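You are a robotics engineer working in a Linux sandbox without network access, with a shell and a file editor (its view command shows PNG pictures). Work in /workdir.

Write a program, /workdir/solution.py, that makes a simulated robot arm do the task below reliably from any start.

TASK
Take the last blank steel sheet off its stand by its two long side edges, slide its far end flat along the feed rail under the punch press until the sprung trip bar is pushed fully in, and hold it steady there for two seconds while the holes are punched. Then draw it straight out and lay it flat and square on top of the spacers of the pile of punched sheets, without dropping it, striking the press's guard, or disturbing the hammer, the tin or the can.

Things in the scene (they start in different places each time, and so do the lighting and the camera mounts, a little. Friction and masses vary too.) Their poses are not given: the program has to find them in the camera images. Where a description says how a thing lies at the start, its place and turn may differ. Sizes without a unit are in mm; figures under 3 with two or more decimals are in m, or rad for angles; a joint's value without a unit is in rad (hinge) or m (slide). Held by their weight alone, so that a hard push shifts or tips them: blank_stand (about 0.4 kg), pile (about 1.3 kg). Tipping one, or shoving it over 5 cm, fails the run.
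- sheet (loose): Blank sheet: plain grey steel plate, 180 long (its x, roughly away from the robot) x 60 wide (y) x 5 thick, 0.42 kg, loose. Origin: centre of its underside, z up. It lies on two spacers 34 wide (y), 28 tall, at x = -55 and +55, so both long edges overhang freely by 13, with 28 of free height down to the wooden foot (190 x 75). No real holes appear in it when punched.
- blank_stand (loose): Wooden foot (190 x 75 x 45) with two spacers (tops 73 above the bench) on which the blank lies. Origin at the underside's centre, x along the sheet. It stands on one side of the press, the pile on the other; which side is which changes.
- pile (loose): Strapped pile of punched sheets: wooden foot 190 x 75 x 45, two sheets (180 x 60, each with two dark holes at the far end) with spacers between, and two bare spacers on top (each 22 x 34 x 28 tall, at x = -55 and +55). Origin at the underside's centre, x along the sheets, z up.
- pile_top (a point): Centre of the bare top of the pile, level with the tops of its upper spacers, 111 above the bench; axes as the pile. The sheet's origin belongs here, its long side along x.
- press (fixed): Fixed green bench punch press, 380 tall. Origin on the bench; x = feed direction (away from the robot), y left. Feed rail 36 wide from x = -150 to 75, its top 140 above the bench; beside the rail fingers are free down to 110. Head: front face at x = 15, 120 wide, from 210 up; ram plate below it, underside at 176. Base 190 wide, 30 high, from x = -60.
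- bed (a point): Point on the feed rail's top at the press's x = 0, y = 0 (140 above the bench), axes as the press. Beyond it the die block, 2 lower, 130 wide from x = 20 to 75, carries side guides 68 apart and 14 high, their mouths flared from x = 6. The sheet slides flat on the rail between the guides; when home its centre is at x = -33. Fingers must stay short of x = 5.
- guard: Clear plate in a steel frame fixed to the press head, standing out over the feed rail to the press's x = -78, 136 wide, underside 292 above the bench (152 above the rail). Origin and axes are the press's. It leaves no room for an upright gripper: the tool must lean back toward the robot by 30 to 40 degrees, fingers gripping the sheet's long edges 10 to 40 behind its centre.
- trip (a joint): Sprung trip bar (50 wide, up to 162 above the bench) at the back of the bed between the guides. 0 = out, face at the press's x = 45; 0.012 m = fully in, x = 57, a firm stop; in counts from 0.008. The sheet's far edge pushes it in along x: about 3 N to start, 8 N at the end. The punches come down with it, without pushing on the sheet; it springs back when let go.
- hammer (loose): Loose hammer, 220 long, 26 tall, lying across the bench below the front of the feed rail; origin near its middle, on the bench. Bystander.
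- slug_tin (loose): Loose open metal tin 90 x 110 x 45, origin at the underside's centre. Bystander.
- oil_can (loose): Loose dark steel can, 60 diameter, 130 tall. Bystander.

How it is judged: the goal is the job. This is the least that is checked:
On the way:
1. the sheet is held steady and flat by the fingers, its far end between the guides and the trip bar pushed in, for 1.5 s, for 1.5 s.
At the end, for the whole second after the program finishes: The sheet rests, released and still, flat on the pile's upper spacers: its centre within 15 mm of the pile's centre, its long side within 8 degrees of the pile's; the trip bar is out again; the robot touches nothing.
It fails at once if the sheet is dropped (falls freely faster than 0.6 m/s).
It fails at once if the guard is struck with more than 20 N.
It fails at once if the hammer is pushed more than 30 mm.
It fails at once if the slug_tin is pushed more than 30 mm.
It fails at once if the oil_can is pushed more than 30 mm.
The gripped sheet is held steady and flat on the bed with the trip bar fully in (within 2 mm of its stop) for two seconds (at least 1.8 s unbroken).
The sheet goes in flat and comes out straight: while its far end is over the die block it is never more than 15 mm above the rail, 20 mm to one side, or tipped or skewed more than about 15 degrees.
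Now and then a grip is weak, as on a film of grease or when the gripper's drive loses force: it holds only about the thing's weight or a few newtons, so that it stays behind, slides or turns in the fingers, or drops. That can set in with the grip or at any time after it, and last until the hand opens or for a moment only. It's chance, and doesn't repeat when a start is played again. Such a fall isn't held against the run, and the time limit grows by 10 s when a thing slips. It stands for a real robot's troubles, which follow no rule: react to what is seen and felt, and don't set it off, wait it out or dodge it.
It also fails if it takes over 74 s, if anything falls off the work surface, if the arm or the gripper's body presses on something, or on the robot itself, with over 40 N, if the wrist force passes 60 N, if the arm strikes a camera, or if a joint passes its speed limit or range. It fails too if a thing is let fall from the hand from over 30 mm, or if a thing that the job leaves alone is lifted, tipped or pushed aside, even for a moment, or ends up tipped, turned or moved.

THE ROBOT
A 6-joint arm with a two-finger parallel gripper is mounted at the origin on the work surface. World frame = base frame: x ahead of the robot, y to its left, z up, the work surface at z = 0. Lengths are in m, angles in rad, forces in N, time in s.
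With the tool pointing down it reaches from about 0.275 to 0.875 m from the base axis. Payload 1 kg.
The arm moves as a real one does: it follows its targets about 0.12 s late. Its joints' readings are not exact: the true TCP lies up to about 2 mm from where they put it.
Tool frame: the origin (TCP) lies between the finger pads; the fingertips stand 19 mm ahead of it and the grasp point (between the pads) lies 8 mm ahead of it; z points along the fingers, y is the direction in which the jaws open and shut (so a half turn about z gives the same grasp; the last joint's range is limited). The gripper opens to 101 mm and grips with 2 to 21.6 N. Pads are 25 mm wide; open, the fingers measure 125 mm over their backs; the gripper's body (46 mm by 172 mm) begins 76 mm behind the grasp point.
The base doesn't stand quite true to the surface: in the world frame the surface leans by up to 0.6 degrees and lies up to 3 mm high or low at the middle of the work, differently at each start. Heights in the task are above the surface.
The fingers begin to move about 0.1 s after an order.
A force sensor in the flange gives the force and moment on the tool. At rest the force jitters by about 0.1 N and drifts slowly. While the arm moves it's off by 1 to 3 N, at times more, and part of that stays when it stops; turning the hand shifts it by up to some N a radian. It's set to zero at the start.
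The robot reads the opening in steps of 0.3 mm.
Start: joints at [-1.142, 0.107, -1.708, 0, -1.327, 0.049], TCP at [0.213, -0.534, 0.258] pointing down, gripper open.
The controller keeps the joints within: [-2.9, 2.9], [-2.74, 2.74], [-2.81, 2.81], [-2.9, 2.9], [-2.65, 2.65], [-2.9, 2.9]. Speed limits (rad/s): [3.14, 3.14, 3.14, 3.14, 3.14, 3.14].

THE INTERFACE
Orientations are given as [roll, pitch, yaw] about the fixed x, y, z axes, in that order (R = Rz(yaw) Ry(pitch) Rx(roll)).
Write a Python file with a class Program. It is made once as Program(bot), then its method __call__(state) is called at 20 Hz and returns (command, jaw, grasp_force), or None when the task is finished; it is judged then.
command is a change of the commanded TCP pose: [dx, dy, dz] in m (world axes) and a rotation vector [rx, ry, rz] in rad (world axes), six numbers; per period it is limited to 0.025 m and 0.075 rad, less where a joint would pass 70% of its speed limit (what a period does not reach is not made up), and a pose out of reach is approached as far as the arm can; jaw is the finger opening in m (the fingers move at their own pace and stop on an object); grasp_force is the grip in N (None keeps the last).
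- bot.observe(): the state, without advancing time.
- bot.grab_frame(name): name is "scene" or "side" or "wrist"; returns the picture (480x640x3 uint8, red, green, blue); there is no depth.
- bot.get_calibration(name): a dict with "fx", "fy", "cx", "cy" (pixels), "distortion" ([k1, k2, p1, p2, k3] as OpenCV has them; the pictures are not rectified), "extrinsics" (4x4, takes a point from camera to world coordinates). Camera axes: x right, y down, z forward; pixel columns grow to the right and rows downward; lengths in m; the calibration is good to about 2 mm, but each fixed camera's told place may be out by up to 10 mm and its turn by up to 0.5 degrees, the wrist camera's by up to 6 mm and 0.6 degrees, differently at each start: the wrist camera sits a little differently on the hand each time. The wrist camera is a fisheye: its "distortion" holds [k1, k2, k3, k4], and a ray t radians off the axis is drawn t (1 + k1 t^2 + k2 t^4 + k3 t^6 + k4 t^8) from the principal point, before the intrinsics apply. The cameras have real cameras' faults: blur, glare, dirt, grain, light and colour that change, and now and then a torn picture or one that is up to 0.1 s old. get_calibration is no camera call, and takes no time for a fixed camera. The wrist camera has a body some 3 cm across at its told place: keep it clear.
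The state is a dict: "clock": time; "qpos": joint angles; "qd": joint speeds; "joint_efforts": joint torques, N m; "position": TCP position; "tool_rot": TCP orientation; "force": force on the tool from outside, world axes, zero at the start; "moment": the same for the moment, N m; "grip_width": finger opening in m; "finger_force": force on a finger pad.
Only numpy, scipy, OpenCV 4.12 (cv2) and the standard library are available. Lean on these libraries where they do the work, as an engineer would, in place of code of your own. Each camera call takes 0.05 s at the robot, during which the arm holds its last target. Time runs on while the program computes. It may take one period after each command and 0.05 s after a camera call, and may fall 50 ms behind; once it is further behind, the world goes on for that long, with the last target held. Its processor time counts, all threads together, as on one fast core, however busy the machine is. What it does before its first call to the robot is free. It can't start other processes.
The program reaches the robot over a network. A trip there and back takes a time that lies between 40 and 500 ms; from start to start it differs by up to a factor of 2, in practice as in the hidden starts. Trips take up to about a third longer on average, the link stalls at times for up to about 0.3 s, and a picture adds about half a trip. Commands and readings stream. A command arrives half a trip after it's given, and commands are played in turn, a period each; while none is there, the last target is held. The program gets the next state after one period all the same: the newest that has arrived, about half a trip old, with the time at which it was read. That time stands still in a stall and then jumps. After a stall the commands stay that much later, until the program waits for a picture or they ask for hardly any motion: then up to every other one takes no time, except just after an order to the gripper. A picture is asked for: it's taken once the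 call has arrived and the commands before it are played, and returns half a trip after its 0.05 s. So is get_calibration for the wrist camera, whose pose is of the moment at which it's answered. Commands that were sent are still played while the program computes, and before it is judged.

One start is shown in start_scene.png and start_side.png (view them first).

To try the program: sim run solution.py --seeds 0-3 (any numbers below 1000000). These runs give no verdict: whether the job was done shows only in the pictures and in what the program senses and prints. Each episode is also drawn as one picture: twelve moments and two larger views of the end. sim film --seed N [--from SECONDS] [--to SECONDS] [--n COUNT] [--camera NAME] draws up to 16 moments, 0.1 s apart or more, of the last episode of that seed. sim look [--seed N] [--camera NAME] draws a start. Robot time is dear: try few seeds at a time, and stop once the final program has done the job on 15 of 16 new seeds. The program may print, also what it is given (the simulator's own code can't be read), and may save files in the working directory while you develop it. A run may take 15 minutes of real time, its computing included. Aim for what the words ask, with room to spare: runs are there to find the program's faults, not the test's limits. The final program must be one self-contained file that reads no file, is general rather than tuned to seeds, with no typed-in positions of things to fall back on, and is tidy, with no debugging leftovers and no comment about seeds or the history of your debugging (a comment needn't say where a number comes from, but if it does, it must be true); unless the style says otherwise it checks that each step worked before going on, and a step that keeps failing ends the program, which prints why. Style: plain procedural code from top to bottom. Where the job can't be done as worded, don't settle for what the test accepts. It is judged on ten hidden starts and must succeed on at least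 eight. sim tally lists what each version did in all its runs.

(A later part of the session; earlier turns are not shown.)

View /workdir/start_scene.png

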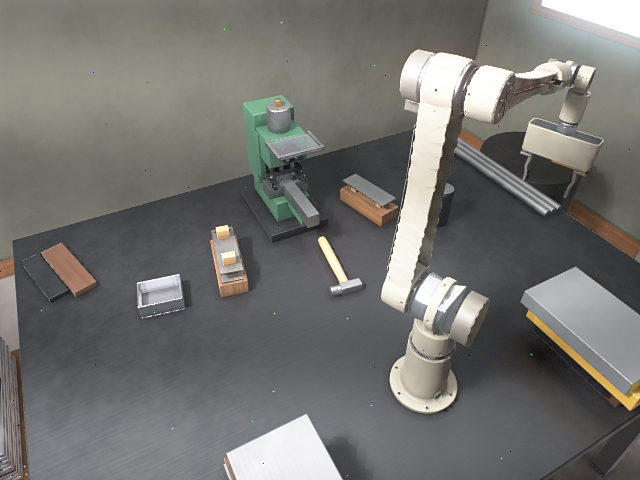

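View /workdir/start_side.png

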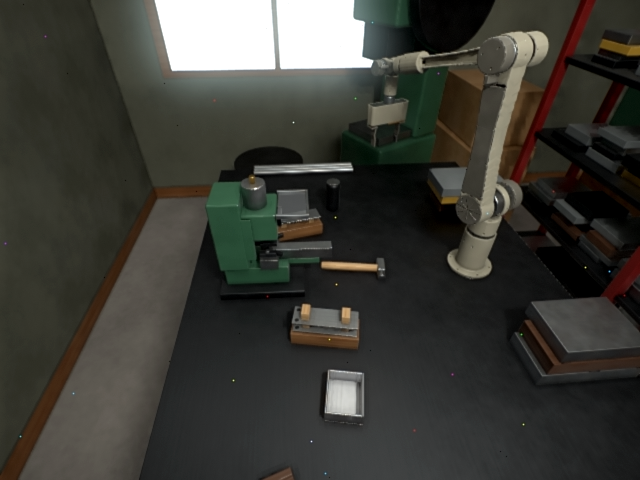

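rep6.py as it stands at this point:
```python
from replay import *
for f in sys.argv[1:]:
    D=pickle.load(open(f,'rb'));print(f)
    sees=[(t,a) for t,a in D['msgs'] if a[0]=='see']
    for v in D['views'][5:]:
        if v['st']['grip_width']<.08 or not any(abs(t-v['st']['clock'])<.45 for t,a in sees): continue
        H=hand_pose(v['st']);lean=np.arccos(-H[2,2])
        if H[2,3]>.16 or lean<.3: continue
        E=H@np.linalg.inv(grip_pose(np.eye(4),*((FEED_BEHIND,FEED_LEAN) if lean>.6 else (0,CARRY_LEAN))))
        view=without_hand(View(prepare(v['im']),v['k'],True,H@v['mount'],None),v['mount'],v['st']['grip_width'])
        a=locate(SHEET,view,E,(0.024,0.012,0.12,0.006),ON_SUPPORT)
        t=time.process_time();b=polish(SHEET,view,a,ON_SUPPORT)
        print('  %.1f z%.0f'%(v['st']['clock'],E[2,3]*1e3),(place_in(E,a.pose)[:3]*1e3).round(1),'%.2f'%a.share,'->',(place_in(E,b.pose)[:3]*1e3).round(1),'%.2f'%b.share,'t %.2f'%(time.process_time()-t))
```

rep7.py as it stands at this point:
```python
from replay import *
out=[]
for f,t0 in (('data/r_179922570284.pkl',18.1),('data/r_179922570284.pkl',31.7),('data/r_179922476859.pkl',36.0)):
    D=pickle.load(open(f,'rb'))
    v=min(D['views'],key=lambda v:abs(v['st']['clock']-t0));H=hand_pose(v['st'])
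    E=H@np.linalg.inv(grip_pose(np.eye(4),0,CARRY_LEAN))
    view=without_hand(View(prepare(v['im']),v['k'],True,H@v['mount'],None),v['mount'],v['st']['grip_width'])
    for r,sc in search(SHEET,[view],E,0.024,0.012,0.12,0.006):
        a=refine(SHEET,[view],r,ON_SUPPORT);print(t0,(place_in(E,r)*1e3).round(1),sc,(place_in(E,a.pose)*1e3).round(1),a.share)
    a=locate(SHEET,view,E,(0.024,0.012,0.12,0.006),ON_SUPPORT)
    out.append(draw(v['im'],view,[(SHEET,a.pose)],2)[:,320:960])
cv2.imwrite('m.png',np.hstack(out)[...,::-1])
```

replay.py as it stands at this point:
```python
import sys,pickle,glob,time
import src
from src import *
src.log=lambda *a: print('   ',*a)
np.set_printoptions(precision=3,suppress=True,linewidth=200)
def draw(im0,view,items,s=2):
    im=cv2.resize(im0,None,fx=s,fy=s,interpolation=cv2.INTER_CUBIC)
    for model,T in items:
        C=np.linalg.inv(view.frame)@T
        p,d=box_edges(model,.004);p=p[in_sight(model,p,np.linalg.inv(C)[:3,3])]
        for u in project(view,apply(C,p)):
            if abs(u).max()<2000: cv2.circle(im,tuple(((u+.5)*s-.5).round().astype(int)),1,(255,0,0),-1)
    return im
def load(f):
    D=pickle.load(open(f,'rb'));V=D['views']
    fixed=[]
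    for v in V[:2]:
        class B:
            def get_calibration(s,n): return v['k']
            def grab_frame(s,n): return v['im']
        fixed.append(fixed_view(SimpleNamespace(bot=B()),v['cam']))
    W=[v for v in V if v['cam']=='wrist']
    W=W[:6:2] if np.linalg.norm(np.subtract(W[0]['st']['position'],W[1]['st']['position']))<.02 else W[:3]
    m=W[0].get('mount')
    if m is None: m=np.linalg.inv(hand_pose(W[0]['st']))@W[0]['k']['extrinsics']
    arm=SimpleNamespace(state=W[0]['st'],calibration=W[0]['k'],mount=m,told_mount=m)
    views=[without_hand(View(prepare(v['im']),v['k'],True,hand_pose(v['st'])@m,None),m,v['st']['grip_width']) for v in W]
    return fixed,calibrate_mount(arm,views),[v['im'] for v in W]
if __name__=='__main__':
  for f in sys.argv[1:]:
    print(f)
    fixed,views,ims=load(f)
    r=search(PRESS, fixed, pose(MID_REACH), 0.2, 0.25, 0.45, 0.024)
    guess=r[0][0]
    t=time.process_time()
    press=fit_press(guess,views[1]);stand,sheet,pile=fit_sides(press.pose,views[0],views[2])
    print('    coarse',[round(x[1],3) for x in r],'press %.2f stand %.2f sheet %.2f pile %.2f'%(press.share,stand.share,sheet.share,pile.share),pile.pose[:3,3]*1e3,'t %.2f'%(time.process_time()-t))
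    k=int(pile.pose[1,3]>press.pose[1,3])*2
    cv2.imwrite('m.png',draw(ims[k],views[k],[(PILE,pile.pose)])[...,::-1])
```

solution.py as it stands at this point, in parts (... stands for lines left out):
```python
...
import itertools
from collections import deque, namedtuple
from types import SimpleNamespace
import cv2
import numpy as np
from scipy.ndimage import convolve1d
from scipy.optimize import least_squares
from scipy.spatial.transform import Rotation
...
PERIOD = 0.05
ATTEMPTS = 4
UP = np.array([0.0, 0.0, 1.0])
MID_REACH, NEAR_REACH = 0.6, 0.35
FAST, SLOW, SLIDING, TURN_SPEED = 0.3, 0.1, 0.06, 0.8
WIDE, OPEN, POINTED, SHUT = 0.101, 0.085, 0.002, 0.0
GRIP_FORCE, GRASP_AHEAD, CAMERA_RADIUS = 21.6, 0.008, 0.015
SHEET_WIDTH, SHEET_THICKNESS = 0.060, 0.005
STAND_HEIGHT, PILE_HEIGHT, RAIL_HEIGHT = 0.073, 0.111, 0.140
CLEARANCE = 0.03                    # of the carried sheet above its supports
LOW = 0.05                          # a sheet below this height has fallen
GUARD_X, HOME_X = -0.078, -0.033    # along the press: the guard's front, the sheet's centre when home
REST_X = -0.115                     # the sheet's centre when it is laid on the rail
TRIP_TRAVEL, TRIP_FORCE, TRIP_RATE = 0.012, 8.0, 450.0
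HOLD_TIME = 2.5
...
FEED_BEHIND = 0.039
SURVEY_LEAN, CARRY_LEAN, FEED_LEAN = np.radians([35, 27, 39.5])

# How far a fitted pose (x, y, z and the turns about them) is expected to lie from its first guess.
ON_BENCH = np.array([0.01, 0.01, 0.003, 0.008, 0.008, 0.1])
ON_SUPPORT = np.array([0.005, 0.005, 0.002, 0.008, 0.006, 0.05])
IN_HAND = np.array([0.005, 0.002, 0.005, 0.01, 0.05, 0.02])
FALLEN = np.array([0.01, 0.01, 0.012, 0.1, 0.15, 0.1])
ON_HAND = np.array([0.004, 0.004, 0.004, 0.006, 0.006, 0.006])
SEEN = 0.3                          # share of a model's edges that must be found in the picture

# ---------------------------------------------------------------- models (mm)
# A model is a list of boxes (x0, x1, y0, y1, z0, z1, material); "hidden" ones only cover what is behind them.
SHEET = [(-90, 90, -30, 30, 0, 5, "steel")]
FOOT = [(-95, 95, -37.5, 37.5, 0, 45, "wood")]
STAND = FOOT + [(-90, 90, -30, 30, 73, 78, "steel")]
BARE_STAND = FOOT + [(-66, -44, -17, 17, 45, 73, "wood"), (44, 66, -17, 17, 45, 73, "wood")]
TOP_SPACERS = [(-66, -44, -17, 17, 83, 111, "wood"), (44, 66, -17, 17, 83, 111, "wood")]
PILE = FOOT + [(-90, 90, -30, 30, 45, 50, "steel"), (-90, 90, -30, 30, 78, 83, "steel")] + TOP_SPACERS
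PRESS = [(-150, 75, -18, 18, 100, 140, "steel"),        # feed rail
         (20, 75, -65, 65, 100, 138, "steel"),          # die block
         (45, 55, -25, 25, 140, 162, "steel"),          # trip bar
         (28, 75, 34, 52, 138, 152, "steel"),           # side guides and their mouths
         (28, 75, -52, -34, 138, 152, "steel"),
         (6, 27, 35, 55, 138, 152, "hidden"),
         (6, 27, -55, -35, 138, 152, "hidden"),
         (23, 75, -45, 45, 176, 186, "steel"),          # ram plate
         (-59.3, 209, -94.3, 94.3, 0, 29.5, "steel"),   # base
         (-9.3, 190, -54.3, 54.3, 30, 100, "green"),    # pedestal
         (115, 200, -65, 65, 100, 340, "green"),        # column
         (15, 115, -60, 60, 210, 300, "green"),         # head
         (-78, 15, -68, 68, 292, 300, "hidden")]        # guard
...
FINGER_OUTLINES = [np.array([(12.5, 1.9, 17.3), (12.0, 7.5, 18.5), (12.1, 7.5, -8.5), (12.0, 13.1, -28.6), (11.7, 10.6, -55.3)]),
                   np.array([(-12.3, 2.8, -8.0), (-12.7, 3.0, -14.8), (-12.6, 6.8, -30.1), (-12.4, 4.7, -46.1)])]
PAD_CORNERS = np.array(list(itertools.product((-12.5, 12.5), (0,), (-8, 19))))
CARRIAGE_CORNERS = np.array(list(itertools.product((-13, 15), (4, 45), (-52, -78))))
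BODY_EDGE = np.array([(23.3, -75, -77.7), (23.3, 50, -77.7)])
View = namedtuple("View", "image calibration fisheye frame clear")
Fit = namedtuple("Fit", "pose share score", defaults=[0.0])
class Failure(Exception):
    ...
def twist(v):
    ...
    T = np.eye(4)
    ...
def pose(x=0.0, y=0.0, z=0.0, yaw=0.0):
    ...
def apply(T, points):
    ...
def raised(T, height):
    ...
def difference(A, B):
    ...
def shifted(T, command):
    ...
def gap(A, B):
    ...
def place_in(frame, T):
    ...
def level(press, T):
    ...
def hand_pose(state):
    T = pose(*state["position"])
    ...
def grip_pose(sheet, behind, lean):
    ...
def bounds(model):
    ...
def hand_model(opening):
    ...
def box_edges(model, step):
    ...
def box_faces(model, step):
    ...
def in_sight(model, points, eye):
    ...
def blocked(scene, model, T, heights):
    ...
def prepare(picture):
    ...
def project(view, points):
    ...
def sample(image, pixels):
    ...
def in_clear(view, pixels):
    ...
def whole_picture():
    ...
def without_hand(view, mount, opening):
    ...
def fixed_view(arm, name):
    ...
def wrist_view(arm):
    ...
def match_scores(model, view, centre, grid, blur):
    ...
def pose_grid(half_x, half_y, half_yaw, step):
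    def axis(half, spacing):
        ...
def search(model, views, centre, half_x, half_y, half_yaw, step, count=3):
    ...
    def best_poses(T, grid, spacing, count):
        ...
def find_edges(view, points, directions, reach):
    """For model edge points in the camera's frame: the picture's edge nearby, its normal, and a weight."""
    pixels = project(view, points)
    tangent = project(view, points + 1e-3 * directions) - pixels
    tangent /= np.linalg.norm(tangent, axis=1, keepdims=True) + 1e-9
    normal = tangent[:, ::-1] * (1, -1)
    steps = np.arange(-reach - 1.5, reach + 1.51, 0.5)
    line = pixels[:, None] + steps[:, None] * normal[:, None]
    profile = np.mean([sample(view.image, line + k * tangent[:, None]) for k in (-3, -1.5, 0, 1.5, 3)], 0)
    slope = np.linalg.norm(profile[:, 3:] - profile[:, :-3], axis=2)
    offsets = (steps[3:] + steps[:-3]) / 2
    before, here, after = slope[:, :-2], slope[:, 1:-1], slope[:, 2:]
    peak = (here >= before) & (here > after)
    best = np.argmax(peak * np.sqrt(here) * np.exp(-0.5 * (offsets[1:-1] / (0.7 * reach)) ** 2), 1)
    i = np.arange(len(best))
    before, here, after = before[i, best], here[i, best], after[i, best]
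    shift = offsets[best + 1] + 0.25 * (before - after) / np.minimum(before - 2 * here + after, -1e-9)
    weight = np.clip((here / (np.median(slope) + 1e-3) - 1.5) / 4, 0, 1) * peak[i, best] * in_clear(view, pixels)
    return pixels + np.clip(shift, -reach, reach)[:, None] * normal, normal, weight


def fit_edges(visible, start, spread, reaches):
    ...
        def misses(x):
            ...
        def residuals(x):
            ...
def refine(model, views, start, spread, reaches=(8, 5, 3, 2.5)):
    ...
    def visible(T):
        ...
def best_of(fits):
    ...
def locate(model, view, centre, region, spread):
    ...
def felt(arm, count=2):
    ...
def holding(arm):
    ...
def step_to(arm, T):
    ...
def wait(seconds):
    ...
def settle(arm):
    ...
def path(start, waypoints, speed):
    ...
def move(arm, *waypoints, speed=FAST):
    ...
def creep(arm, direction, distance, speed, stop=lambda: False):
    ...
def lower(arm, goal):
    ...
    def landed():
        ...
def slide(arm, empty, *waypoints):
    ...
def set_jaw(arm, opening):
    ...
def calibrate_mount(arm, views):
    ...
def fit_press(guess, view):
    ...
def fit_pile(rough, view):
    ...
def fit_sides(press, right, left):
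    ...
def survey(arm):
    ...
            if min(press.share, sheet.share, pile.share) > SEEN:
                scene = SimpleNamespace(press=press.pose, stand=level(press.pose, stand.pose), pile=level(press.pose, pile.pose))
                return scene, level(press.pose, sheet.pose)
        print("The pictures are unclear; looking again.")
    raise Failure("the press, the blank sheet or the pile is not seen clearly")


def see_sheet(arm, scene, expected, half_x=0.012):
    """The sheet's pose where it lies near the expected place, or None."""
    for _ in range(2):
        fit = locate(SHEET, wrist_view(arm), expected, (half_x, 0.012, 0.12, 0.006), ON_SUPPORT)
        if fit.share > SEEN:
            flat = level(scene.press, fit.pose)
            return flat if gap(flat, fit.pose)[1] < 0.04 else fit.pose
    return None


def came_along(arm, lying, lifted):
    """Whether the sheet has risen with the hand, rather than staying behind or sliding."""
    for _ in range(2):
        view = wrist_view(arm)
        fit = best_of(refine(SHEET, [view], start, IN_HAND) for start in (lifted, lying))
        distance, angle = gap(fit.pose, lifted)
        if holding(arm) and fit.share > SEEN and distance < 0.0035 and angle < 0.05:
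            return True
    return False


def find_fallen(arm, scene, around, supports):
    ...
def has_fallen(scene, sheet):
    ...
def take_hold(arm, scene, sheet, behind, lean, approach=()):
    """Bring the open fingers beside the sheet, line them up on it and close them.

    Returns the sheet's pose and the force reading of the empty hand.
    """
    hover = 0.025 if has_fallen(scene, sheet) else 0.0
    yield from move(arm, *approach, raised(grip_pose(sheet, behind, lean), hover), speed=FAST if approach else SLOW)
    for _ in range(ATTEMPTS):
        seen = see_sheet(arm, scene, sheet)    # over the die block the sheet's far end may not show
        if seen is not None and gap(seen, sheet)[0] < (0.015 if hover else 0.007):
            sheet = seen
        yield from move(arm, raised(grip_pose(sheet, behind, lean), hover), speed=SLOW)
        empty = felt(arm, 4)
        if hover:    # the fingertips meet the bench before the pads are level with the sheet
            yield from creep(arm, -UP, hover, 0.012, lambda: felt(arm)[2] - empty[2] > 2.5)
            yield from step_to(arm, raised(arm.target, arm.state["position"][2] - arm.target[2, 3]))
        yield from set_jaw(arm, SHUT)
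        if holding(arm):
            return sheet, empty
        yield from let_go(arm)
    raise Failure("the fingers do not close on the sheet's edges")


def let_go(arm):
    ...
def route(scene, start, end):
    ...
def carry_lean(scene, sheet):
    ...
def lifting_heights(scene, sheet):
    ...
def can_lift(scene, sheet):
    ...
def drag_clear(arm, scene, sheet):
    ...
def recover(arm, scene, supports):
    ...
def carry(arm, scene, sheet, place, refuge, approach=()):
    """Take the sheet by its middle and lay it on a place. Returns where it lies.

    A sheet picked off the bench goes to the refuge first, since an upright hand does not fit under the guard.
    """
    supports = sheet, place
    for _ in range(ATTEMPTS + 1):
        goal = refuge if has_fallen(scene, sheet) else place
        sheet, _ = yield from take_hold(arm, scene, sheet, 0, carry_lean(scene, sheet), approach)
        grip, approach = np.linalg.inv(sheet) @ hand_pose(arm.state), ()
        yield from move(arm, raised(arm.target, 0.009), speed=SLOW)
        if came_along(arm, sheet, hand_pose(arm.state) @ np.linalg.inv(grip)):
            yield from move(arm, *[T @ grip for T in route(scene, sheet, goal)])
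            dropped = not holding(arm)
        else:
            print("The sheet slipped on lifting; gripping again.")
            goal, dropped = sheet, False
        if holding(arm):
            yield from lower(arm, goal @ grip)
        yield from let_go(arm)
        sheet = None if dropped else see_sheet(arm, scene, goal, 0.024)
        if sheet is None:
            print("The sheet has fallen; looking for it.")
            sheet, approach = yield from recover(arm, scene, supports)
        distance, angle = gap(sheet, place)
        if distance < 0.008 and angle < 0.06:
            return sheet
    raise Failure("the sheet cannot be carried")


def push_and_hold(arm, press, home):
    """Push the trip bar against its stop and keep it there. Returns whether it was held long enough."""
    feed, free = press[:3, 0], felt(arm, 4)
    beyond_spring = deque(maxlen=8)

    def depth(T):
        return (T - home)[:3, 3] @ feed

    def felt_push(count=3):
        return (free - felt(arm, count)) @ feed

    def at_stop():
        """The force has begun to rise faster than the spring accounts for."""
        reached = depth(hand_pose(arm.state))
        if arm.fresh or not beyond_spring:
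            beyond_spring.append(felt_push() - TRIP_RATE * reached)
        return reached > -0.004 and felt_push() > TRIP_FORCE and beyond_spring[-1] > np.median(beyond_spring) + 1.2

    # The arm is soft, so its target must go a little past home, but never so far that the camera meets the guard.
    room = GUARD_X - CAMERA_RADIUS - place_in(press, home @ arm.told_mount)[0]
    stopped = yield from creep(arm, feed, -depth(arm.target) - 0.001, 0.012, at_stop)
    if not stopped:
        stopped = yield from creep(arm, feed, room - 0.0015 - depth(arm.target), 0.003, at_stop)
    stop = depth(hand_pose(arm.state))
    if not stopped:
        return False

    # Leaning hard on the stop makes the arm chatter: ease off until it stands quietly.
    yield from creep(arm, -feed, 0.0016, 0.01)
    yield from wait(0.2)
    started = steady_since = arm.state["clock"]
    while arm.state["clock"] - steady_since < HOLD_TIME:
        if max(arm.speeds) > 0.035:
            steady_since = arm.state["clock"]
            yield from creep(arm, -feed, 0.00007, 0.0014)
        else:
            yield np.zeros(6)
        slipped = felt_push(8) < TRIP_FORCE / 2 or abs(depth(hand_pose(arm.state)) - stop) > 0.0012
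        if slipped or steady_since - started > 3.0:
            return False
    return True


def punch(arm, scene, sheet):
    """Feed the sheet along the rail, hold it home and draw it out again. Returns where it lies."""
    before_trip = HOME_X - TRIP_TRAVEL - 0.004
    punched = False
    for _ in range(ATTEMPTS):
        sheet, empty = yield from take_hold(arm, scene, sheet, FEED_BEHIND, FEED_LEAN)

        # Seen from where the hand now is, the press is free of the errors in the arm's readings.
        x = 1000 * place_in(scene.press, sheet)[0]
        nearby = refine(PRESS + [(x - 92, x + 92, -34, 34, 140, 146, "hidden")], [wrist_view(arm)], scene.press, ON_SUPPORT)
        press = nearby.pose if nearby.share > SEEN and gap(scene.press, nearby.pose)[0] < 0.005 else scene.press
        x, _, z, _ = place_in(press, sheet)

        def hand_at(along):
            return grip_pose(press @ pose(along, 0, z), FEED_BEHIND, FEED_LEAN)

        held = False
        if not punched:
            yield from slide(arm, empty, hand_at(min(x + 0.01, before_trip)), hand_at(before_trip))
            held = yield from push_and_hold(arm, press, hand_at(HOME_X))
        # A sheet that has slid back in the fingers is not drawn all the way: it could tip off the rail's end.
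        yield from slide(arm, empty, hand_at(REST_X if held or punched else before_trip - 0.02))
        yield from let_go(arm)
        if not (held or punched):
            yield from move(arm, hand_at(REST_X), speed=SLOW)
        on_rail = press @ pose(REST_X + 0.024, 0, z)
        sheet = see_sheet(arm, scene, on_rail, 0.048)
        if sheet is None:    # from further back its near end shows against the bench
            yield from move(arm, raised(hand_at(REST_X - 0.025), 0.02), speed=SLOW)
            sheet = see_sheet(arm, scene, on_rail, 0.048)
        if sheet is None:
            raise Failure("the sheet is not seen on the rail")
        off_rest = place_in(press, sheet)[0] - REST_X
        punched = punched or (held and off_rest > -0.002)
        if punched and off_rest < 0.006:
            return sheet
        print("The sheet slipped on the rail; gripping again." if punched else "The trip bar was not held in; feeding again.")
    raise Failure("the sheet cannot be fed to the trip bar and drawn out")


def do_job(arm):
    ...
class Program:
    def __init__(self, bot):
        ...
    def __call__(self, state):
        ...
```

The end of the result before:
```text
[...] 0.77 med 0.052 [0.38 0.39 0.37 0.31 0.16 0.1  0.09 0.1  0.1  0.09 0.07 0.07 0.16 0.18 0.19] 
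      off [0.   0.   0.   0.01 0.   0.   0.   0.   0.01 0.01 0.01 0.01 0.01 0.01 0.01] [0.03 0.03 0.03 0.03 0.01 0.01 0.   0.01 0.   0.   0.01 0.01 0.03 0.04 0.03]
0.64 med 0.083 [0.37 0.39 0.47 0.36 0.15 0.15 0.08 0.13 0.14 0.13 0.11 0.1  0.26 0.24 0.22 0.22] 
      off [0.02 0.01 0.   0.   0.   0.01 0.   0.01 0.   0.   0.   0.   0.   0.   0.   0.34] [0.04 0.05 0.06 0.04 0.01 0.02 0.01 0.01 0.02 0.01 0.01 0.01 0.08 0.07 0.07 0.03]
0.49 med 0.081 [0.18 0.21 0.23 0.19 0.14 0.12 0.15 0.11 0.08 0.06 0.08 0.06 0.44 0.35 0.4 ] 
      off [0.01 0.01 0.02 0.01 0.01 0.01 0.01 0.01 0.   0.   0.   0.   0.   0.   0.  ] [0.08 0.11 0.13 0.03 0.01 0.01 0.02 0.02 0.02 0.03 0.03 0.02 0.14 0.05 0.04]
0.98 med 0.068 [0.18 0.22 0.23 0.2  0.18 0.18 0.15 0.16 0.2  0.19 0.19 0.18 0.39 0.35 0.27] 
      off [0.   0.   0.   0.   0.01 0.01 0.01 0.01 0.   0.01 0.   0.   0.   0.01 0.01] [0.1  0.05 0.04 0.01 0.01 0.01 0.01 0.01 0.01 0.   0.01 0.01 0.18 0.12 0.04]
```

```bash
cd /workdir && cat > rep9.py <<'E'
from replay import *
src.log=lambda *a: None
for f in sys.argv[1:]:
    fixed,views,ims=load(f)
    guess=search(PRESS, fixed, pose(MID_REACH), 0.2, 0.25, 0.45, 0.024)[0][0]
    t=time.process_time()
    press=fit_press(guess,views[1]);stand,sheet,pile=fit_sides(press.pose,views[0],views[2])
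    print(f[12:],'press %.2f stand %.2f sheet %.2f pile %.2f'%(press.share,stand.share,sheet.share,pile.share),'s-s',(place_in(stand.pose,sheet.pose)[:3]*1e3).round(1),*[(x.pose[:3,3]*1e3).round(1) for x in (press,sheet,pile)],'t %.2f'%(time.process_time()-t))
E
export OMP_NUM_THREADS=1; S="data/s_*.pkl data/r_17992247*.pkl data/r_179922569993.pkl data/r_179922570156.pkl data/r_179922571241.pkl data/r_179922570284.pkl data/r_179922640817.pkl"
python3 rep9.py $S > before.txt
python3 - <<'E'
s=open('src.py').read()
def rep(a,b):
    global s
    assert s.count(a)==1,a
    s=s.replace(a,b)
rep('''    weight = np.clip((here / (np.median(slope) + 1e-3) - 1.5) / 4, 0, 1) * peak[i, best] * in_clear(view, pixels)
''','''    # Brushed steel is noisy across its grain only, so upright and lying edges each get their own noise level.
    noise = np.full(len(best), np.median(slope))
    upright = np.abs(normal[:, 0]) > 0.7
    for kind in np.unique(upright):
        alike = upright == kind
        noise[alike] = np.minimum(noise[alike], max(np.median(slope[alike]), 0.015))
    weight = np.clip((here / (noise + 1e-3) - 1.5) / 4, 0, 1) * peak[i, best] * in_clear(view, pixels)
''')
rep('''    sheet = locate(SHEET, stand_view, on_stand, (0.012, 0.008, 0.08, 0.004), ON_SUPPORT)
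    return stand, polish(SHEET, stand_view, sheet, ON_SUPPORT), pile
''','''    sheets = [Fit(on_stand, 0.0), locate(SHEET, stand_view, on_stand, (0.012, 0.008, 0.08, 0.004), ON_SUPPORT)]
    return stand, best_of(polish(SHEET, stand_view, sheet, ON_SUPPORT) for sheet in sheets), pile
''')
open('src.py','w').write(s)
E
python3 rep9.py $S > after.txt & python3 rep6.py data/r_179922569993.pkl data/r_179922570156.pkl data/r_179922571241.pkl data/r_179922570284.pkl data/r_179922640817.pkl data/r_17992247*.pkl > o6.txt; wait; paste -d'\n' before.txt after.txt; cat o6.txt; python3 rep7.py
```

```text
2424851.pkl press 0.59 stand 0.47 sheet 0.63 pile 0.57 s-s [ 4.8  3.  67.9] [654.2 -34.    0.3] [ 654.9 -276.4   71.4] [612.4 234.9   1.3] t 2.94
2424851.pkl press 0.61 stand 0.48 sheet 0.65 pile 0.57 s-s [ 4.4  3.  68.5] [654.4 -34.    0.3] [ 654.5 -276.3   71.8] [612.5 234.9   1.2] t 3.32
2424954.pkl press 0.52 stand 0.61 sheet 0.95 pile 0.57 s-s [ 0.3 -0.  72.1] [627.2 -19.4  -4.1] [505.2 250.3  73.2] [ 525.8 -216.6   -6. ] t 3.07
2424954.pkl press 0.54 stand 0.62 sheet 0.97 pile 0.57 s-s [-0.1  0.  72.8] [627.2 -19.5  -4.1] [504.8 250.3  74.1] [ 525.7 -216.6   -6. ] t 3.30
2425139.pkl press 0.60 stand 0.50 sheet 0.63 pile 0.60 s-s [-0.  -1.1 70.9] [581.2  70.5   1.2] [ 618.2 -319.1   70.1] [527.9 348.7   2.8] t 2.98
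2425139.pkl press 0.62 stand 0.55 sheet 0.66 pile 0.61 s-s [ 2.7 -3.8 68.4] [581.2  70.5   1.2] [ 621.8 -322.    66.7] [528.  348.7   2.8] t 3.76
2425234.pkl press 0.57 stand 0.44 sheet 0.68 pile 0.55 s-s [ 6.4  0.8 67. ] [607.   32.8   0.4] [610.1 295.3  77.8] [ 562.7 -258.7   -0.4] t 2.95
2425234.pkl press 0.59 stand 0.48 sheet 0.71 pile 0.58 s-s [ 7.   0.7 66.5] [607.2  32.8   0.5] [610.6 295.2  77.6] [ 562.8 -258.8   -0.6] t 3.21
2426366.pkl press 0.58 stand 0.44 sheet 0.80 pile 0.70 s-s [ 1.6  0.3 70.6] [593.5 -57.8  -3.8] [555.2 225.5  70.4] [ 497.4 -294.8   -1. ] t 2.93
2426366.pkl press 0.59 stand 0.45 sheet 0.80 pile 0.71 s-s [-0.1 -0.  73.2] [593.3 -57.8  -3.9] [553.7 225.   72.1] [ 497.2 -294.9   -0.9] t 3.82
2426390.pkl press 0.49 stand 0.74 sheet 0.89 pile 0.58 s-s [-0.4 -0.  74.2] [708.6 -61.   -4. ] [555.1 253.   70.9] [ 516.4 -272.1   -0.5] t 2.92
2426390.pkl press 0.51 stand 0.79 sheet 0.96 pile 0.61 s-s [ 0.2 -0.  72.9] [708.6 -61.   -4. ] [555.7 253.1  69.5] [ 516.3 -272.1   -0.4] t 3.06
2426876.pkl press 0.59 stand 0.51 sheet 0.83 pile 0.55 s-s [-0.2 -0.1 73.6] [628.3 -39.8  -1.6] [ 538.3 -294.7   70.1] [612.3 291.9  -0.2] t 2.93
2426876.pkl press 0.59 stand 0.53 sheet 0.87 pile 0.56 s-s [ 0.  -0.1 73.4] [628.2 -39.9  -1.6] [ 538.2 -294.7   70.3] [612.1 291.8   0.5] t 3.28
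2427210.pkl press 0.62 stand 0.61 sheet 0.98 pile 0.65 s-s [-0.   0.2 72.2] [664.5 -91.2  -4.3] [503.8 237.3  68.9] [ 508.7 -360.8   -1.9] t 3.00
2427210.pkl press 0.62 stand 0.60 sheet 0.98 pile 0.69 s-s [-0.1  0.1 72.7] [664.6 -91.2  -4.3] [503.8 237.3  68.8] [ 508.9 -360.9   -2.3] t 3.25
2427704.pkl press 0.59 stand 0.52 sheet 0.84 pile 0.68 s-s [ 0.2 -0.3 71.9] [673.4  21.1  -1.7] [ 610.1 -306.3   69.8] [516.8 253.3   2.2] t 3.26
2427704.pkl press 0.59 stand 0.48 sheet 0.82 pile 0.73 s-s [-1.3  0.6 75.1] [673.4  21.1  -1.7] [ 609.3 -305.3   72.4] [516.9 253.4   1.5] t 3.29
2427735.pkl press 0.59 stand 0.47 sheet 0.78 pile 0.49 s-s [-0.7 -0.  72. ] [617.5  71.7   1.3] [618.2 268.   76. ] [ 531.3 -298.2    2.1] t 3.08
2427735.pkl press 0.61 stand 0.51 sheet 0.80 pile 0.49 s-s [ 4.9 -0.1 67.3] [617.6  71.6   1.3] [621.  267.5  73.6] [ 531.7 -298.5    1.5] t 3.22
2428139.pkl press 0.51 stand 0.50 sheet 0.81 pile 0.60 s-s [-1.  -0.1 72.5] [613.6  27.9  -2.3] [636.6 265.7  73.9] [ 531.6 -315.7   -0.3] t 3.01
2428139.pkl press 0.51 stand 0.51 sheet 0.81 pile 0.65 s-s [ 0.9 -0.2 71.7] [613.2  27.9  -2.4] [636.3 265.8  74.4] [ 531.7 -315.8   -0.3] t 3.11
2428387.pkl press 0.53 stand 0.42 sheet 0.84 pile 0.55 s-s [ 1.1  0.  70.7] [616.3 -12.3  -4.7] [552.3 238.7  71.6] [ 548.3 -258.8   -8.2] t 3.13
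2428387.pkl press 0.54 stand 0.43 sheet 0.87 pile 0.58 s-s [ 0.4  0.  71.5] [616.3 -12.3  -4.7] [551.7 238.8  72.2] [ 548.5 -258.8   -8.4] t 3.15
2476699.pkl press 0.54 stand 0.62 sheet 0.81 pile 0.60 s-s [-0.9  0.7 75. ] [653.7  28.8  -1.1] [603.8 233.7  76.4] [ 615.5 -226.7   -3.2] t 3.08
2476699.pkl press 0.58 stand 0.63 sheet 0.81 pile 0.64 s-s [-0.6  0.5 74.6] [653.8  28.7  -1.3] [603.7 233.8  76.7] [ 615.5 -226.7   -3.4] t 3.21
2476731.pkl press 0.51 stand 0.54 sheet 0.92 pile 0.40 s-s [-0.3  0.2 74.5] [627.3 -19.6  -4. ] [506.  250.6  73. ] [ 526.2 -216.    -7.3] t 2.94
2476731.pkl press 0.52 stand 0.56 sheet 0.94 pile 0.50 s-s [-0.   0.2 74.1] [627.2 -19.6  -4. ] [506.1 250.5  72.7] [ 525.7 -216.2   -6.7] t 3.07
2476859.pkl press 0.59 stand 0.45 sheet 0.78 pile 0.62 s-s [ 2.4 -1.4 70. ] [620.5  67.1  -1.5] [ 603.6 -296.    66.6] [542.1 323.8  -1.5] t 3.06
2476859.pkl press 0.62 stand 0.46 sheet 0.71 pile 0.62 s-s [ 1.1 -1.1 70.7] [620.5  67.1  -1.5] [ 603.8 -296.2   66.2] [542.  323.8  -1.3] t 3.24
2477008.pkl press 0.58 stand 0.51 sheet 0.57 pile 0.67 s-s [ 0.7  3.1 72.5] [654.3 -33.9   0.6] [ 654.9 -275.1   70.3] [612.2 235.7   2.4] t 3.01
2477008.pkl press 0.59 stand 0.51 sheet 0.58 pile 0.70 s-s [ 5.6  3.1 68.1] [654.3 -34.1   0.6] [ 655.6 -275.2   69.4] [612.4 235.5   1.7] t 3.05
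2569993.pkl press 0.56 stand 0.59 sheet 0.80 pile 0.66 s-s [-0.3 -0.  73.3] [684.2  17.4   1.8] [584.1 333.3  75. ] [ 601.9 -303.8    0.2] t 3.16
2569993.pkl press 0.58 stand 0.61 sheet 0.80 pile 0.67 s-s [-0.2 -0.1 73.3] [684.3  17.5   1.9] [584.3 333.4  74.8] [ 602.  -303.8    0.2] t 3.20
2570156.pkl press 0.52 stand 0.47 sheet 0.80 pile 0.64 s-s [-0.3  0.1 73.3] [649.2 -10.3  -0.7] [522.5 292.2  74.8] [ 590.7 -338.    -4.9] t 3.06
2570156.pkl press 0.52 stand 0.52 sheet 0.79 pile 0.64 s-s [-0.2  0.1 73.4] [649.3 -10.3  -0.7] [522.6 292.2  74.5] [ 590.6 -338.    -4.7] t 3.14
2571241.pkl press 0.47 stand 0.50 sheet 0.80 pile 0.72 s-s [-5.7  0.1 72.3] [685.5  49.6  -0.1] [ 483.6 -205.5   77.2] [598.2 270.2   1.5] t 3.02
2571241.pkl press 0.49 stand 0.50 sheet 0.89 pile 0.72 s-s [ 3.   0.6 67.7] [685.2  49.6  -0.1] [ 491.8 -202.3   72.5] [598.  270.1   1.8] t 3.17
2570284.pkl press 0.58 stand 0.55 sheet 0.81 pile 0.40 s-s [-2.   0.1 74.7] [620.5 -12.   -0.2] [596.  297.3  74.6] [ 548.5 -213.3   -3.5] t 3.21
2570284.pkl press 0.59 stand 0.56 sheet 0.82 pile 0.44 s-s [ 0.7  0.4 71.7] [620.4 -12.1  -0.2] [598.3 297.5  72.3] [ 548.5 -213.4   -3.5] t 3.27
2640817.pkl press 0.62 stand 0.51 sheet 0.59 pile 0.64 s-s [-11.    6.6  69.8] [658.8 -40.3  -2.6] [ 510.1 -247.1   60.6] [564.2 217.   -0.5] t 3.22
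2640817.pkl press 0.63 stand 0.55 sheet 0.83 pile 0.62 s-s [-4.4  0.6 79.7] [658.8 -40.3  -2.7] [ 518.1 -250.8   70.5] [564.  216.8  -0.4] t 3.22
data/r_179922569993.pkl
  11.4 z76 [-1.7 -1.5  0. ] 0.91 -> [-1.7 -1.5 -0. ] 0.91 t 0.07
  17.5 z142 [ 0.6  0.1 -0.6] 0.94 -> [ 0.6  0.1 -0.7] 0.94 t 0.06
  18.8 z142 [-0.2  1.  -0.2] 0.94 -> [ 0.3  1.  -0.8] 0.94 t 0.06
  30.2 z142 [ 0.  -0.1  0.1] 0.92 -> [ 0.  -0.1  0.1] 0.92 t 0.06
  31.7 z141 [-0.6 -1.1  0.3] 0.97 -> [-0.6 -1.1  0.1] 0.98 t 0.08
  37.9 z113 [ 1.  -0.5 -1.2] 0.95 -> [ 1.  -0.6 -1.4] 0.95 t 0.12
data/r_179922570156.pkl
  10.4 z75 [-1.4  1.5  0.6] 0.92 -> [-1.3  1.5  0.3] 0.92 t 0.07
  17.1 z141 [-0.  -0.3 -1.1] 0.80 -> [-0.1 -0.3 -0.8] 0.83 t 0.07
  18.7 z140 [0.1 1.  0.1] 0.60 -> [ 0.6  0.9 -0.3] 0.73 t 0.10
  30.5 z141 [-0.5 -0.3 -0.7] 0.67 -> [ 0.2 -0.4 -1.3] 0.80 t 0.06
  31.9 z140 [ 0.2 -0.8  0.5] 0.81 -> [ 0.3 -0.8  0.3] 0.83 t 0.06
  38.2 z110 [ 0.3 -1.  -1.4] 0.96 -> [ 0.5 -1.1 -1.9] 0.95 t 0.07
data/r_179922571241.pkl
  12.2 z74 [ 0.7 -0.5  0.2] 0.89 -> [ 0.7 -0.6  0.3] 0.89 t 0.06
  16.0 z77 [-2.   0.3 -1. ] 0.77 -> [-1.8  0.2 -1.5] 0.77 t 0.07
  16.9 z75 [-1.  -0.2 -0. ] 0.78 -> [-1.  -0.2 -0. ] 0.78 t 0.07
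  23.1 z139 [2.4 0.5 1.9] 0.84 -> [2.5 0.5 1.5] 0.93 t 0.07
  24.6 z139 [-0.   4.4  2.2] 0.80 -> [0.5 4.4 1.9] 0.82 t 0.06
  35.5 z141 [ 0.5 -0.2  0.4] 0.84 -> [ 1.1 -0.2 -0.1] 0.89 t 0.07
  37.0 z141 [-0.  -0.9  0.3] 0.89 -> [ 0.1 -0.9  0.1] 0.93 t 0.06
  43.2 z112 [1.1 0.8 0.1] 0.95 -> [1.2 0.8 0.2] 0.96 t 0.07
data/r_179922570284.pkl
  11.9 z76 [-1.8 -0.8 -1.7] 0.95 -> [-1.5 -1.  -2.5] 0.96 t 0.09
  18.1 z140 [-0.2 -0.1 -1.1] 0.57 -> [-0.1 -0.  -1.4] 0.52 t 0.08
  19.4 z139 [-0.2  1.3 -0.2] 0.74 -> [-0.   1.3 -0.3] 0.74 t 0.06
  30.3 z139 [-0.1 -0.2 -0. ] 0.74 -> [-0.1 -0.2 -0. ] 0.74 t 0.06
  31.7 z139 [-0.1 -0.8  0.2] 0.42 -> [-0.  -0.8 -0. ] 0.43 t 0.10
  37.7 z110 [ 0.4 -0.7 -1.3] 0.89 -> [ 0.6 -0.7 -1.7] 0.90 t 0.07
data/r_179922640817.pkl
  11.8 z65 [11.  -7.6  0.7] 0.65 -> [ 7.9 -5.8  5.7] 0.86 t 0.10
  15.6 z66 [11.9 -3.1  0.4] 0.68 -> [ 8.8 -1.4  5.4] 0.84 t 0.06
  16.4 z65 [-0.4 -0.3 -0. ] 0.68 -> [-0.4 -0.3 -0. ] 0.68 t 0.06
  20.3 z66 [-0.7 -2.6  0.8] 0.68 -> [-3.4 -1.   5.8] 0.92 t 0.06
  21.0 z66 [-0.8  0.5  1. ] 0.71 -> [-3.4  2.   6. ] 0.93 t 0.05
  25.2 z67 [-0.  -2.3  1. ] 0.68 -> [-1.7 -1.2  4.1] 0.95 t 0.06
  25.9 z68 [-0.8  0.2  1. ] 0.71 -> [-2.2  0.9  3.5] 0.94 t 0.06
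  32.0 z139 [ 0.  -0.1 -0. ] 0.92 -> [ 0.2 -0.2 -0.3] 0.92 t 0.06
  33.4 z139 [-0.8  1.  -0.3] 0.76 -> [-0.2  1.  -0.8] 0.78 t 0.05
  43.0 z139 [33.9  0.7 -0.7] 0.37 -> [34.   0.7 -0.8] 0.37 t 0.06
  44.2 z139 [-0.4 -0.5 -0.2] 0.82 -> [-0.3 -0.5 -0.2] 0.82 t 0.06
  52.9 z139 [37.7  0.9 -0.5] 0.59 -> [38.   0.8 -0.8] 0.72 t 0.07
  54.1 z139 [-1.2 -0.5  0.2] 0.71 -> [-0.9 -0.5 -0.1] 0.71 t 0.05
  63.2 z139 [ 6.   0.7 -0.6] 0.00 -> [ 7.3  0.7 -0.9] 0.36 t 0.05
  64.4 z139 [-0.4 -0.5 -0.2] 0.79 -> [-0.3 -0.5 -0.2] 0.79 t 0.05
  75.8 z140 [-1.   0.1 -0.8] 0.85 -> [-0.9  0.1 -0.8] 0.85 t 0.05
  77.2 z139 [ 0.5 -0.7  0.2] 0.92 -> [ 0.4 -0.7  0.5] 0.92 t 0.06
  83.4 z110 [ 0.2  1.2 -0.6] 0.96 -> [ 0.4  1.1 -1.1] 1.00 t 0.06
data/r_179922476699.pkl
  11.4 z75 [-3.6  0.4 -0.9] 0.99 -> [-3.6  0.4 -1. ] 0.99 t 0.06
  17.4 z140 [ 0.3 -0.2 -0.6] 0.95 -> [ 0.3 -0.2 -0.5] 0.96 t 0.06
  18.8 z140 [-1.1  0.9 -0.5] 0.85 -> [-0.8  0.8 -0.8] 0.93 t 0.05
  29.8 z141 [-1.5 -0.3 -1.8] 0.84 -> [-1.  -0.3 -2.1] 0.84 t 0.05
  31.0 z139 [ 0.3 -1.   0.1] 0.94 -> [ 0.3 -1.   0.1] 0.94 t 0.06
  36.9 z108 [ 0.9 -0.8 -0.4] 0.99 -> [ 1.  -0.8 -0.4] 0.99 t 0.05
data/r_179922476731.pkl
  11.3 z73 [-1.6  0.9  0.1] 0.90 -> [-1.6  0.9  0.1] 0.90 t 0.06
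  17.5 z138 [ 1.2 -0.2  0.1] 0.82 -> [ 1.3 -0.3 -0.5] 0.92 t 0.06
  18.8 z138 [ 0.2  0.8 -0.7] 0.74 -> [ 0.4  0.8 -0.9] 0.75 t 0.07
  30.1 z137 [-0.8 -0.5 -0.9] 0.77 -> [ 0.1 -0.7 -1.7] 0.80 t 0.08
  31.6 z136 [ 0.3 -0.5  1.6] 0.85 -> [ 0.2 -0.5  1.8] 0.88 t 0.06
  37.4 z107 [ 1.  -0.7 -0.4] 0.88 -> [ 1.1 -0.7 -0.5] 0.88 t 0.07
data/r_179922476859.pkl
  14.2 z71 [ 0.  -0.4 -1.4] 0.99 -> [ 0.1 -0.4 -1.6] 0.99 t 0.12
  21.4 z137 [ 1.2  0.5 -0.6] 0.86 -> [ 1.2  0.4 -0.7] 0.86 t 0.12
  22.9 z137 [ 0.2  1.3 -0.3] 0.86 -> [-0.   1.3 -0.2] 0.87 t 0.10
  34.4 z139 [-1.9 -0.7 -2.7] 0.84 -> [-1.8 -0.7 -2.7] 0.84 t 0.12
  36.0 z136 [1.1 0.  0.1] 0.85 -> [ 1.1 -0.   0.1] 0.86 t 0.08
  42.2 z110 [ 1.5  0.7 -0.7] 0.95 -> [ 1.6  0.6 -0.9] 0.97 t 0.13
data/r_179922477008.pkl
  13.7 z73 [ 1.2 -1.4  0.5] 1.00 -> [ 1.2 -1.4  0.6] 1.00 t 0.07
  20.4 z141 [ 0.3  0.1 -0. ] 0.98 -> [ 0.3  0.1 -0. ] 0.98 t 0.09
  21.9 z141 [-0.9  1.1  0.1] 0.96 -> [-0.9  1.1  0.1] 0.97 t 0.06
  33.5 z143 [-2.1 -0.4 -2. ] 0.91 -> [-1.8 -0.4 -2.3] 0.91 t 0.11
  34.8 z140 [ 2.  -0.6  0.7] 0.98 -> [ 1.8 -0.6  0.9] 0.98 t 0.12
  41.2 z112 [ 0.3  0.7 -0.1] 1.00 -> [ 0.4  0.7 -0.2] 1.00 t 0.11
18.1 [-3.  0.  0.  0.] 0.7302265167236328 [-0.2 -0.1 -1.1  2. ] 0.5707138387268051
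18.1 [33. -0. -0.  0.] 0.7262434363365173 [36.3  0.  -1.2  2.4] 0.5477225575051662
18.1 [  3.4   4.1  -0.  -60. ] 0.6595110893249512 [ -0.5   2.8  -1.  -36.9] 0.3768673314407159
31.7 [33.  0.  0.  0.] 0.7269390821456909 [33.1 -0.7  0.1  1.3] 0.0
31.7 [ 0.  0. -0.  0.] 0.7208420038223267 [-0.1 -0.8  0.2  1.5] 0.4239223336031451
31.7 [  3.1   1.1  -0.  -60. ] 0.671796977519989 [-0.  -0.8  0.2  1.2] 0.42088342464732104
36.0 [ 0. -0.  0. -0.] 0.758224606513977 [1.1 0.  0.1 1.9] 0.8485281374238571
36.0 [27. -0.  0. -0.] 0.7266169786453247 [27.2  0.   0.1  2.3] 0.3325193313042971
36.0 [  1.9   2.7   0.  -60. ] 0.7181858420372009 [1.2 0.  0.2 1.6] 0.812403840463596
```

```bash
cd /workdir && python3 - <<'E'
s=open('src.py').read()
def rep(a,b):
    global s
    assert s.count(a)==1,a
    s=s.replace(a,b)
a=s.index('def see_sheet(');b=s.index('def came_along(')
s=s[:a]+'''def see_sheet(arm, scene, expected, ahead=0.0, half_x=0.0):
    """The sheet's pose, or None. It is looked for at the expected place and, if given, within half_x of a place ahead of that."""
    for _ in range(2):
        view = wrist_view(arm)
        fit = locate(SHEET, view, expected, (0.012, 0.012, 0.12, 0.006), ON_SUPPORT)
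        if half_x:    # the die block's front edge can pass for the sheet's far end, so the expected place is favoured
            elsewhere = locate(SHEET, view, expected @ pose(ahead), (half_x, 0.012, 0.12, 0.006), ON_SUPPORT)
            fit = best_of([fit._replace(score=fit.score + 0.15), elsewhere])
        fit = best_of([fit._replace(score=0.1), polish(SHEET, view, fit, ON_SUPPORT)])
        log("see", difference(expected, fit.pose) * 1e3, fit.score, fit.share)
        if fit.share > SEEN_CLOSE:
            flat = level(scene.press, fit.pose)
            return flat if gap(flat, fit.pose)[1] < 0.04 else fit.pose
    return None


'''+s[b:]
rep("SEEN = 0.3                          # share of a model's edges that must be found in the picture","SEEN, SEEN_CLOSE = 0.3, 0.4         # share of a model's edges that must be found in a picture, and in a close-up")
rep('''    hover = 0.025 if has_fallen(scene, sheet) else 0.0
''','''    hover = 0.025 if has_fallen(scene, sheet) else 0.0
    on_rail = place_in(scene.press, sheet)[2] > (PILE_HEIGHT + RAIL_HEIGHT) / 2
''')
rep("(0.015 if hover else 0.007)","(0.007 if on_rail else 0.015)")
rep("see_sheet(arm, scene, goal, 0.024)","see_sheet(arm, scene, goal, half_x=0.024)")
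rep('''        on_rail = press @ pose(REST_X + 0.024, 0, z)
        sheet = see_sheet(arm, scene, on_rail, 0.048)''','''        at_rest = press @ pose(REST_X, 0, z)
        sheet = see_sheet(arm, scene, at_rest, 0.024, 0.048)''')
rep("see_sheet(arm, scene, on_rail, 0.048)","see_sheet(arm, scene, at_rest, 0.024, 0.048)")
a=s.index('    stopped = yield from creep(arm, feed, -depth');b=s.index('    # Leaning hard')
s=s[:a]+'''    for limit, speed in ((-0.001, 0.012), (room - 0.0017, 0.003), (room - 0.0015, 0.0005)):
        if (yield from creep(arm, feed, limit - depth(arm.target), speed, at_stop)):
            break
    else:
        log("no stop", depth(hand_pose(arm.state)) * 1e3, felt_push())
        return False
    stop = depth(hand_pose(arm.state))
    log("stop", "depth", stop * 1e3, "target", depth(arm.target) * 1e3, "push", felt_push())

'''+s[b:]
open('src.py','w').write(s)
E
cat src.py rec.py > try.py; sim run try.py --seeds 107; sim run try.py --seeds 0; sim run try.py --seeds 19
```

```text
seed 107: ran (57.73 s, 2.75 s of it while the program computed)
  peaks (forces smoothed over 0.04 s; joint_speed as a share of its limit): {'wrist_N': 19.17, 'joint_speed': 0.52}
  printed:
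    0.00 coarse press [ 0.657 -0.036  0.   ] 0.635
    3.24 resync 14.171 1.349
    7.05 mount [-0.612 -1.354 -0.934] 0.629
    7.05 margin 0.377
    7.05 press [ 0.659 -0.04  -0.003] 0.628 sheet [ 0.518 -0.251  0.07 ] 0.833 pile [ 0.564  0.217 -0.   ] 0.623
    11.81 see [ 0.817  0.192  1.295  0.44  -0.093  0.675] 0.1 0.899
    12.96 grip 0.06 21.599 [-0.212  3.723  0.675]
    13.71 in hand [ 0.348 -0.341  0.678  0.348  0.659 -1.13 ] 0.937
    17.01 touch 1.702 2.552
    17.71 see [ 1.019 -0.33   1.676 -0.047 -0.054  1.369] 0.1 0.924
    19.17 see [-0.678  0.903  0.004 -0.273  0.528 -1.873] 0.1 0.794
    20.41 grip 0.06 21.6 [0.393 3.391 1.192]
    20.41 press again [ 0.435  1.269 -0.105  2.463  0.059  3.082] 0.563
    25.81 no stop 2.906 7.051
    29.06 see [41.1    3.944  0.59   0.176  1.811  0.357] 0.0 0.675
    29.06 off rest 41.289
    The trip bar was not held in; feeding again.
    30.30 see [-0.465 -0.65  -0.359  0.6    1.133 -0.115] 0.1 0.762
    31.46 grip 0.06 21.598 [0.383 3.238 1.268]
    31.46 press again [0.231 0.433 0.515 0.025 0.375 1.754] 0.558
    35.14 stop depth 0.558 target 2.9 push 10.977
    38.60 held depth 0.22 target 0.53 6.583 0.508
    41.70 see [-0.46  -0.237  0.311  0.074  0.418 -1.206] 0.1 0.748
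    41.70 off rest -0.477
    43.10 see [ 0.491 -0.79   0.022  0.272  0.427  1.719] 0.1 0.84
    44.38 grip 0.06 21.6 [0.631 2.958 0.935]
    44.88 in hand [-0.647 -0.383 -9.17   0.034  1.661  1.115] 0.941
    44.88 in hand [-0.703 -0.424 -9.163 -0.121  2.009  1.21 ] 0.941
    The sheet slipped on lifting; gripping again.
    46.73 touch -7.518 1.767
    47.42 see [-0.732  0.191 -0.161  0.379  0.159 -1.294] 0.1 0.921
    48.29 see [-0.655 -0.037 -0.799  0.744  0.602 -0.342] 0.1 0.832
    49.48 grip 0.06 21.6 [0.237 3.325 1.006]
    50.33 in hand [ 1.2   -0.095  1.172  0.827  0.384  0.154] 0.968
    53.92 touch -2.178 3.015
    54.62 see [ 2.054  0.819 -0.934  0.668  0.322  1.59 ] 0.1 1.0
    56.08 see [ 1.823  0.266 -0.321  0.222  0.394 -0.361] 0.1 1.0
    Done: the sheet is punched and lies on the pile.
    saved data/r_179922694080.pkl
seed 107 drawn, picture: /workdir/pics/film_52_107.png
1 run
seed 0: ran (51.33 s, 3.79 s of it while the program computed)
  peaks (forces smoothed over 0.04 s; joint_speed as a share of its limit): {'wrist_N': 21.01, 'joint_speed': 0.61}
  printed:
    0.00 coarse press [ 0.612 -0.039  0.   ] 0.563
    3.29 resync 9.274 0.767
    6.97 mount [ 1.492 -2.36   2.506] 0.57
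    6.97 margin 0.408
    6.97 press [ 0.619 -0.033  0.001] 0.556 sheet [ 0.57  -0.276  0.073] 0.644 pile [0.605 0.284 0.005] 0.604
    12.32 see [ 0.234 -0.733  1.099  0.568  0.081 -2.603] 0.1 0.971
    13.40 grip 0.06 21.599 [-6.569 -3.39  -2.973]
    13.85 in hand [-1.747 -0.254 -9.225 -0.243  4.669 -3.411] 0.981
    13.85 in hand [-1.746 -0.266 -9.267 -0.19   3.922 -3.174] 0.981
    The sheet slipped on lifting; gripping again.
    14.85 touch 2.603 3.248
    15.64 see [-0.549 -0.32   0.078  0.75   0.235 -2.09 ] 0.1 0.986
    16.68 see [-0.444  0.196 -0.39   1.     0.467 -2.201] 0.1 0.978
    17.82 grip 0.06 21.598 [-6.817 -3.405 -3.012]
    18.27 in hand [-0.016 -0.155 -9.027  1.034  2.462 -1.482] 0.981
    18.27 in hand [-0.056 -0.049 -8.452  0.481  9.033 -2.677] 0.981
    The sheet slipped on lifting; gripping again.
    19.96 touch -6.865 2.569
    20.66 see [ 0.012  0.164  0.152  0.728  0.38  -3.217] 0.1 0.971
    21.52 see [ 0.51  -0.384  0.204  0.491  0.161  0.756] 0.1 0.993
    22.65 grip 0.06 21.598 [-6.456 -3.268 -2.766]
    23.45 in hand [ 0.179 -0.139  0.537  0.497  3.013 -0.609] 0.98
    26.82 touch 2.064 2.503
    27.52 see [ 0.166  0.188  0.789  0.63  -0.447  3.287] 0.1 0.706
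    29.02 see [ 0.872  0.909  0.808  0.479  0.358 -0.645] 0.1 0.657
    30.14 grip 0.06 21.6 [-4.804 -2.218 -3.951]
    30.14 press again [ 1.366  1.037 -0.009  1.263 -1.408  7.079] 0.539
    34.26 stop depth -0.636 target 1.1 push 10.502
    37.27 held depth -0.701 target -0.64 6.06 0.058
    40.37 see [ 0.012 -0.05   0.127  0.503  0.546  0.306] 0.1 0.661
    40.37 off rest 0.019
    41.77 see [ 0.136 -0.851  0.057  1.078 -0.391  0.498] 0.1 0.676
    42.88 grip 0.06 21.6 [-5.708 -2.097 -2.917]
    43.67 in hand [ 0.296 -0.075  0.001 -0.21  -8.917  1.469] 0.712
    47.44 touch -0.584 2.546
    48.19 see [ 1.27   0.759 -0.468  0.985 -0.391  0.667] 0.1 0.902
    49.70 see [1.02  0.669 1.103 0.4   0.077 1.056] 0.1 0.905
    Done: the sheet is punched and lies on the pile.
    saved data/r_179922699859.pkl
seed 0 drawn, picture: /workdir/pics/film_53_0.png
1 run
seed 19: ran (40.33 s, 3.38 s of it while the program computed)
  peaks (forces smoothed over 0.04 s; joint_speed as a share of its limit): {'wrist_N': 23.18, 'joint_speed': 0.62}
  printed:
    0.00 coarse press [ 0.627 -0.011  0.   ] 0.537
    3.33 resync 9.358 0.794
    6.90 mount [0.881 3.436 1.254] 0.727
    6.90 margin 0.941
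    6.90 press [ 0.62  -0.012 -0.   ] 0.587 sheet [0.596 0.297 0.074] 0.813 pile [ 0.548 -0.213 -0.004] 0.437
    11.41 see [-1.612 -1.052 -0.4    0.643  0.319  3.782] 0.1 0.955
    12.57 grip 0.06 21.6 [-0.945  0.385 -0.787]
    13.42 in hand [ 0.579  0.331  0.803  0.971  2.74  -0.288] 0.949
    16.98 touch 1.152 3.164
    17.68 see [ 1.264  0.001  1.679  0.107 -0.704  1.08 ] 0.1 0.566
    19.06 see [-0.459  0.769 -0.302  0.9   -0.162 -0.749] 0.1 0.811
    20.20 grip 0.06 21.599 [-0.315  0.474 -1.234]
    20.20 press again [-0.589  1.425  0.25   3.201  0.72   2.552] 0.591
    24.07 stop depth -0.638 target 1.1 push 10.955
    27.02 held depth -0.681 target -0.64 6.352 0.05
    29.88 see [ 0.35  -0.305  0.163  0.221 -0.348 -0.4  ] 0.1 0.774
    29.88 off rest 0.383
    31.34 see [ 0.005 -0.848  0.02   0.429 -0.514  1.701] 0.1 0.576
    32.51 grip 0.06 21.6 [-0.697  0.756 -1.108]
    33.32 in hand [ 0.266 -0.063  0.443  0.317 -2.29  -2.124] 0.573
    36.28 touch 1.604 2.752
    37.23 see [ 0.84  -0.768  0.86   0.934 -0.19  -2.71 ] 0.1 0.941
    38.67 see [ 0.616 -1.188  1.175  0.527 -0.45  -1.43 ] 0.1 0.928
    Done: the sheet is punched and lies on the pile.
    saved data/r_179922703785.pkl
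seed 19 drawn, picture: /workdir/pics/film_54_19.png
1 run
```

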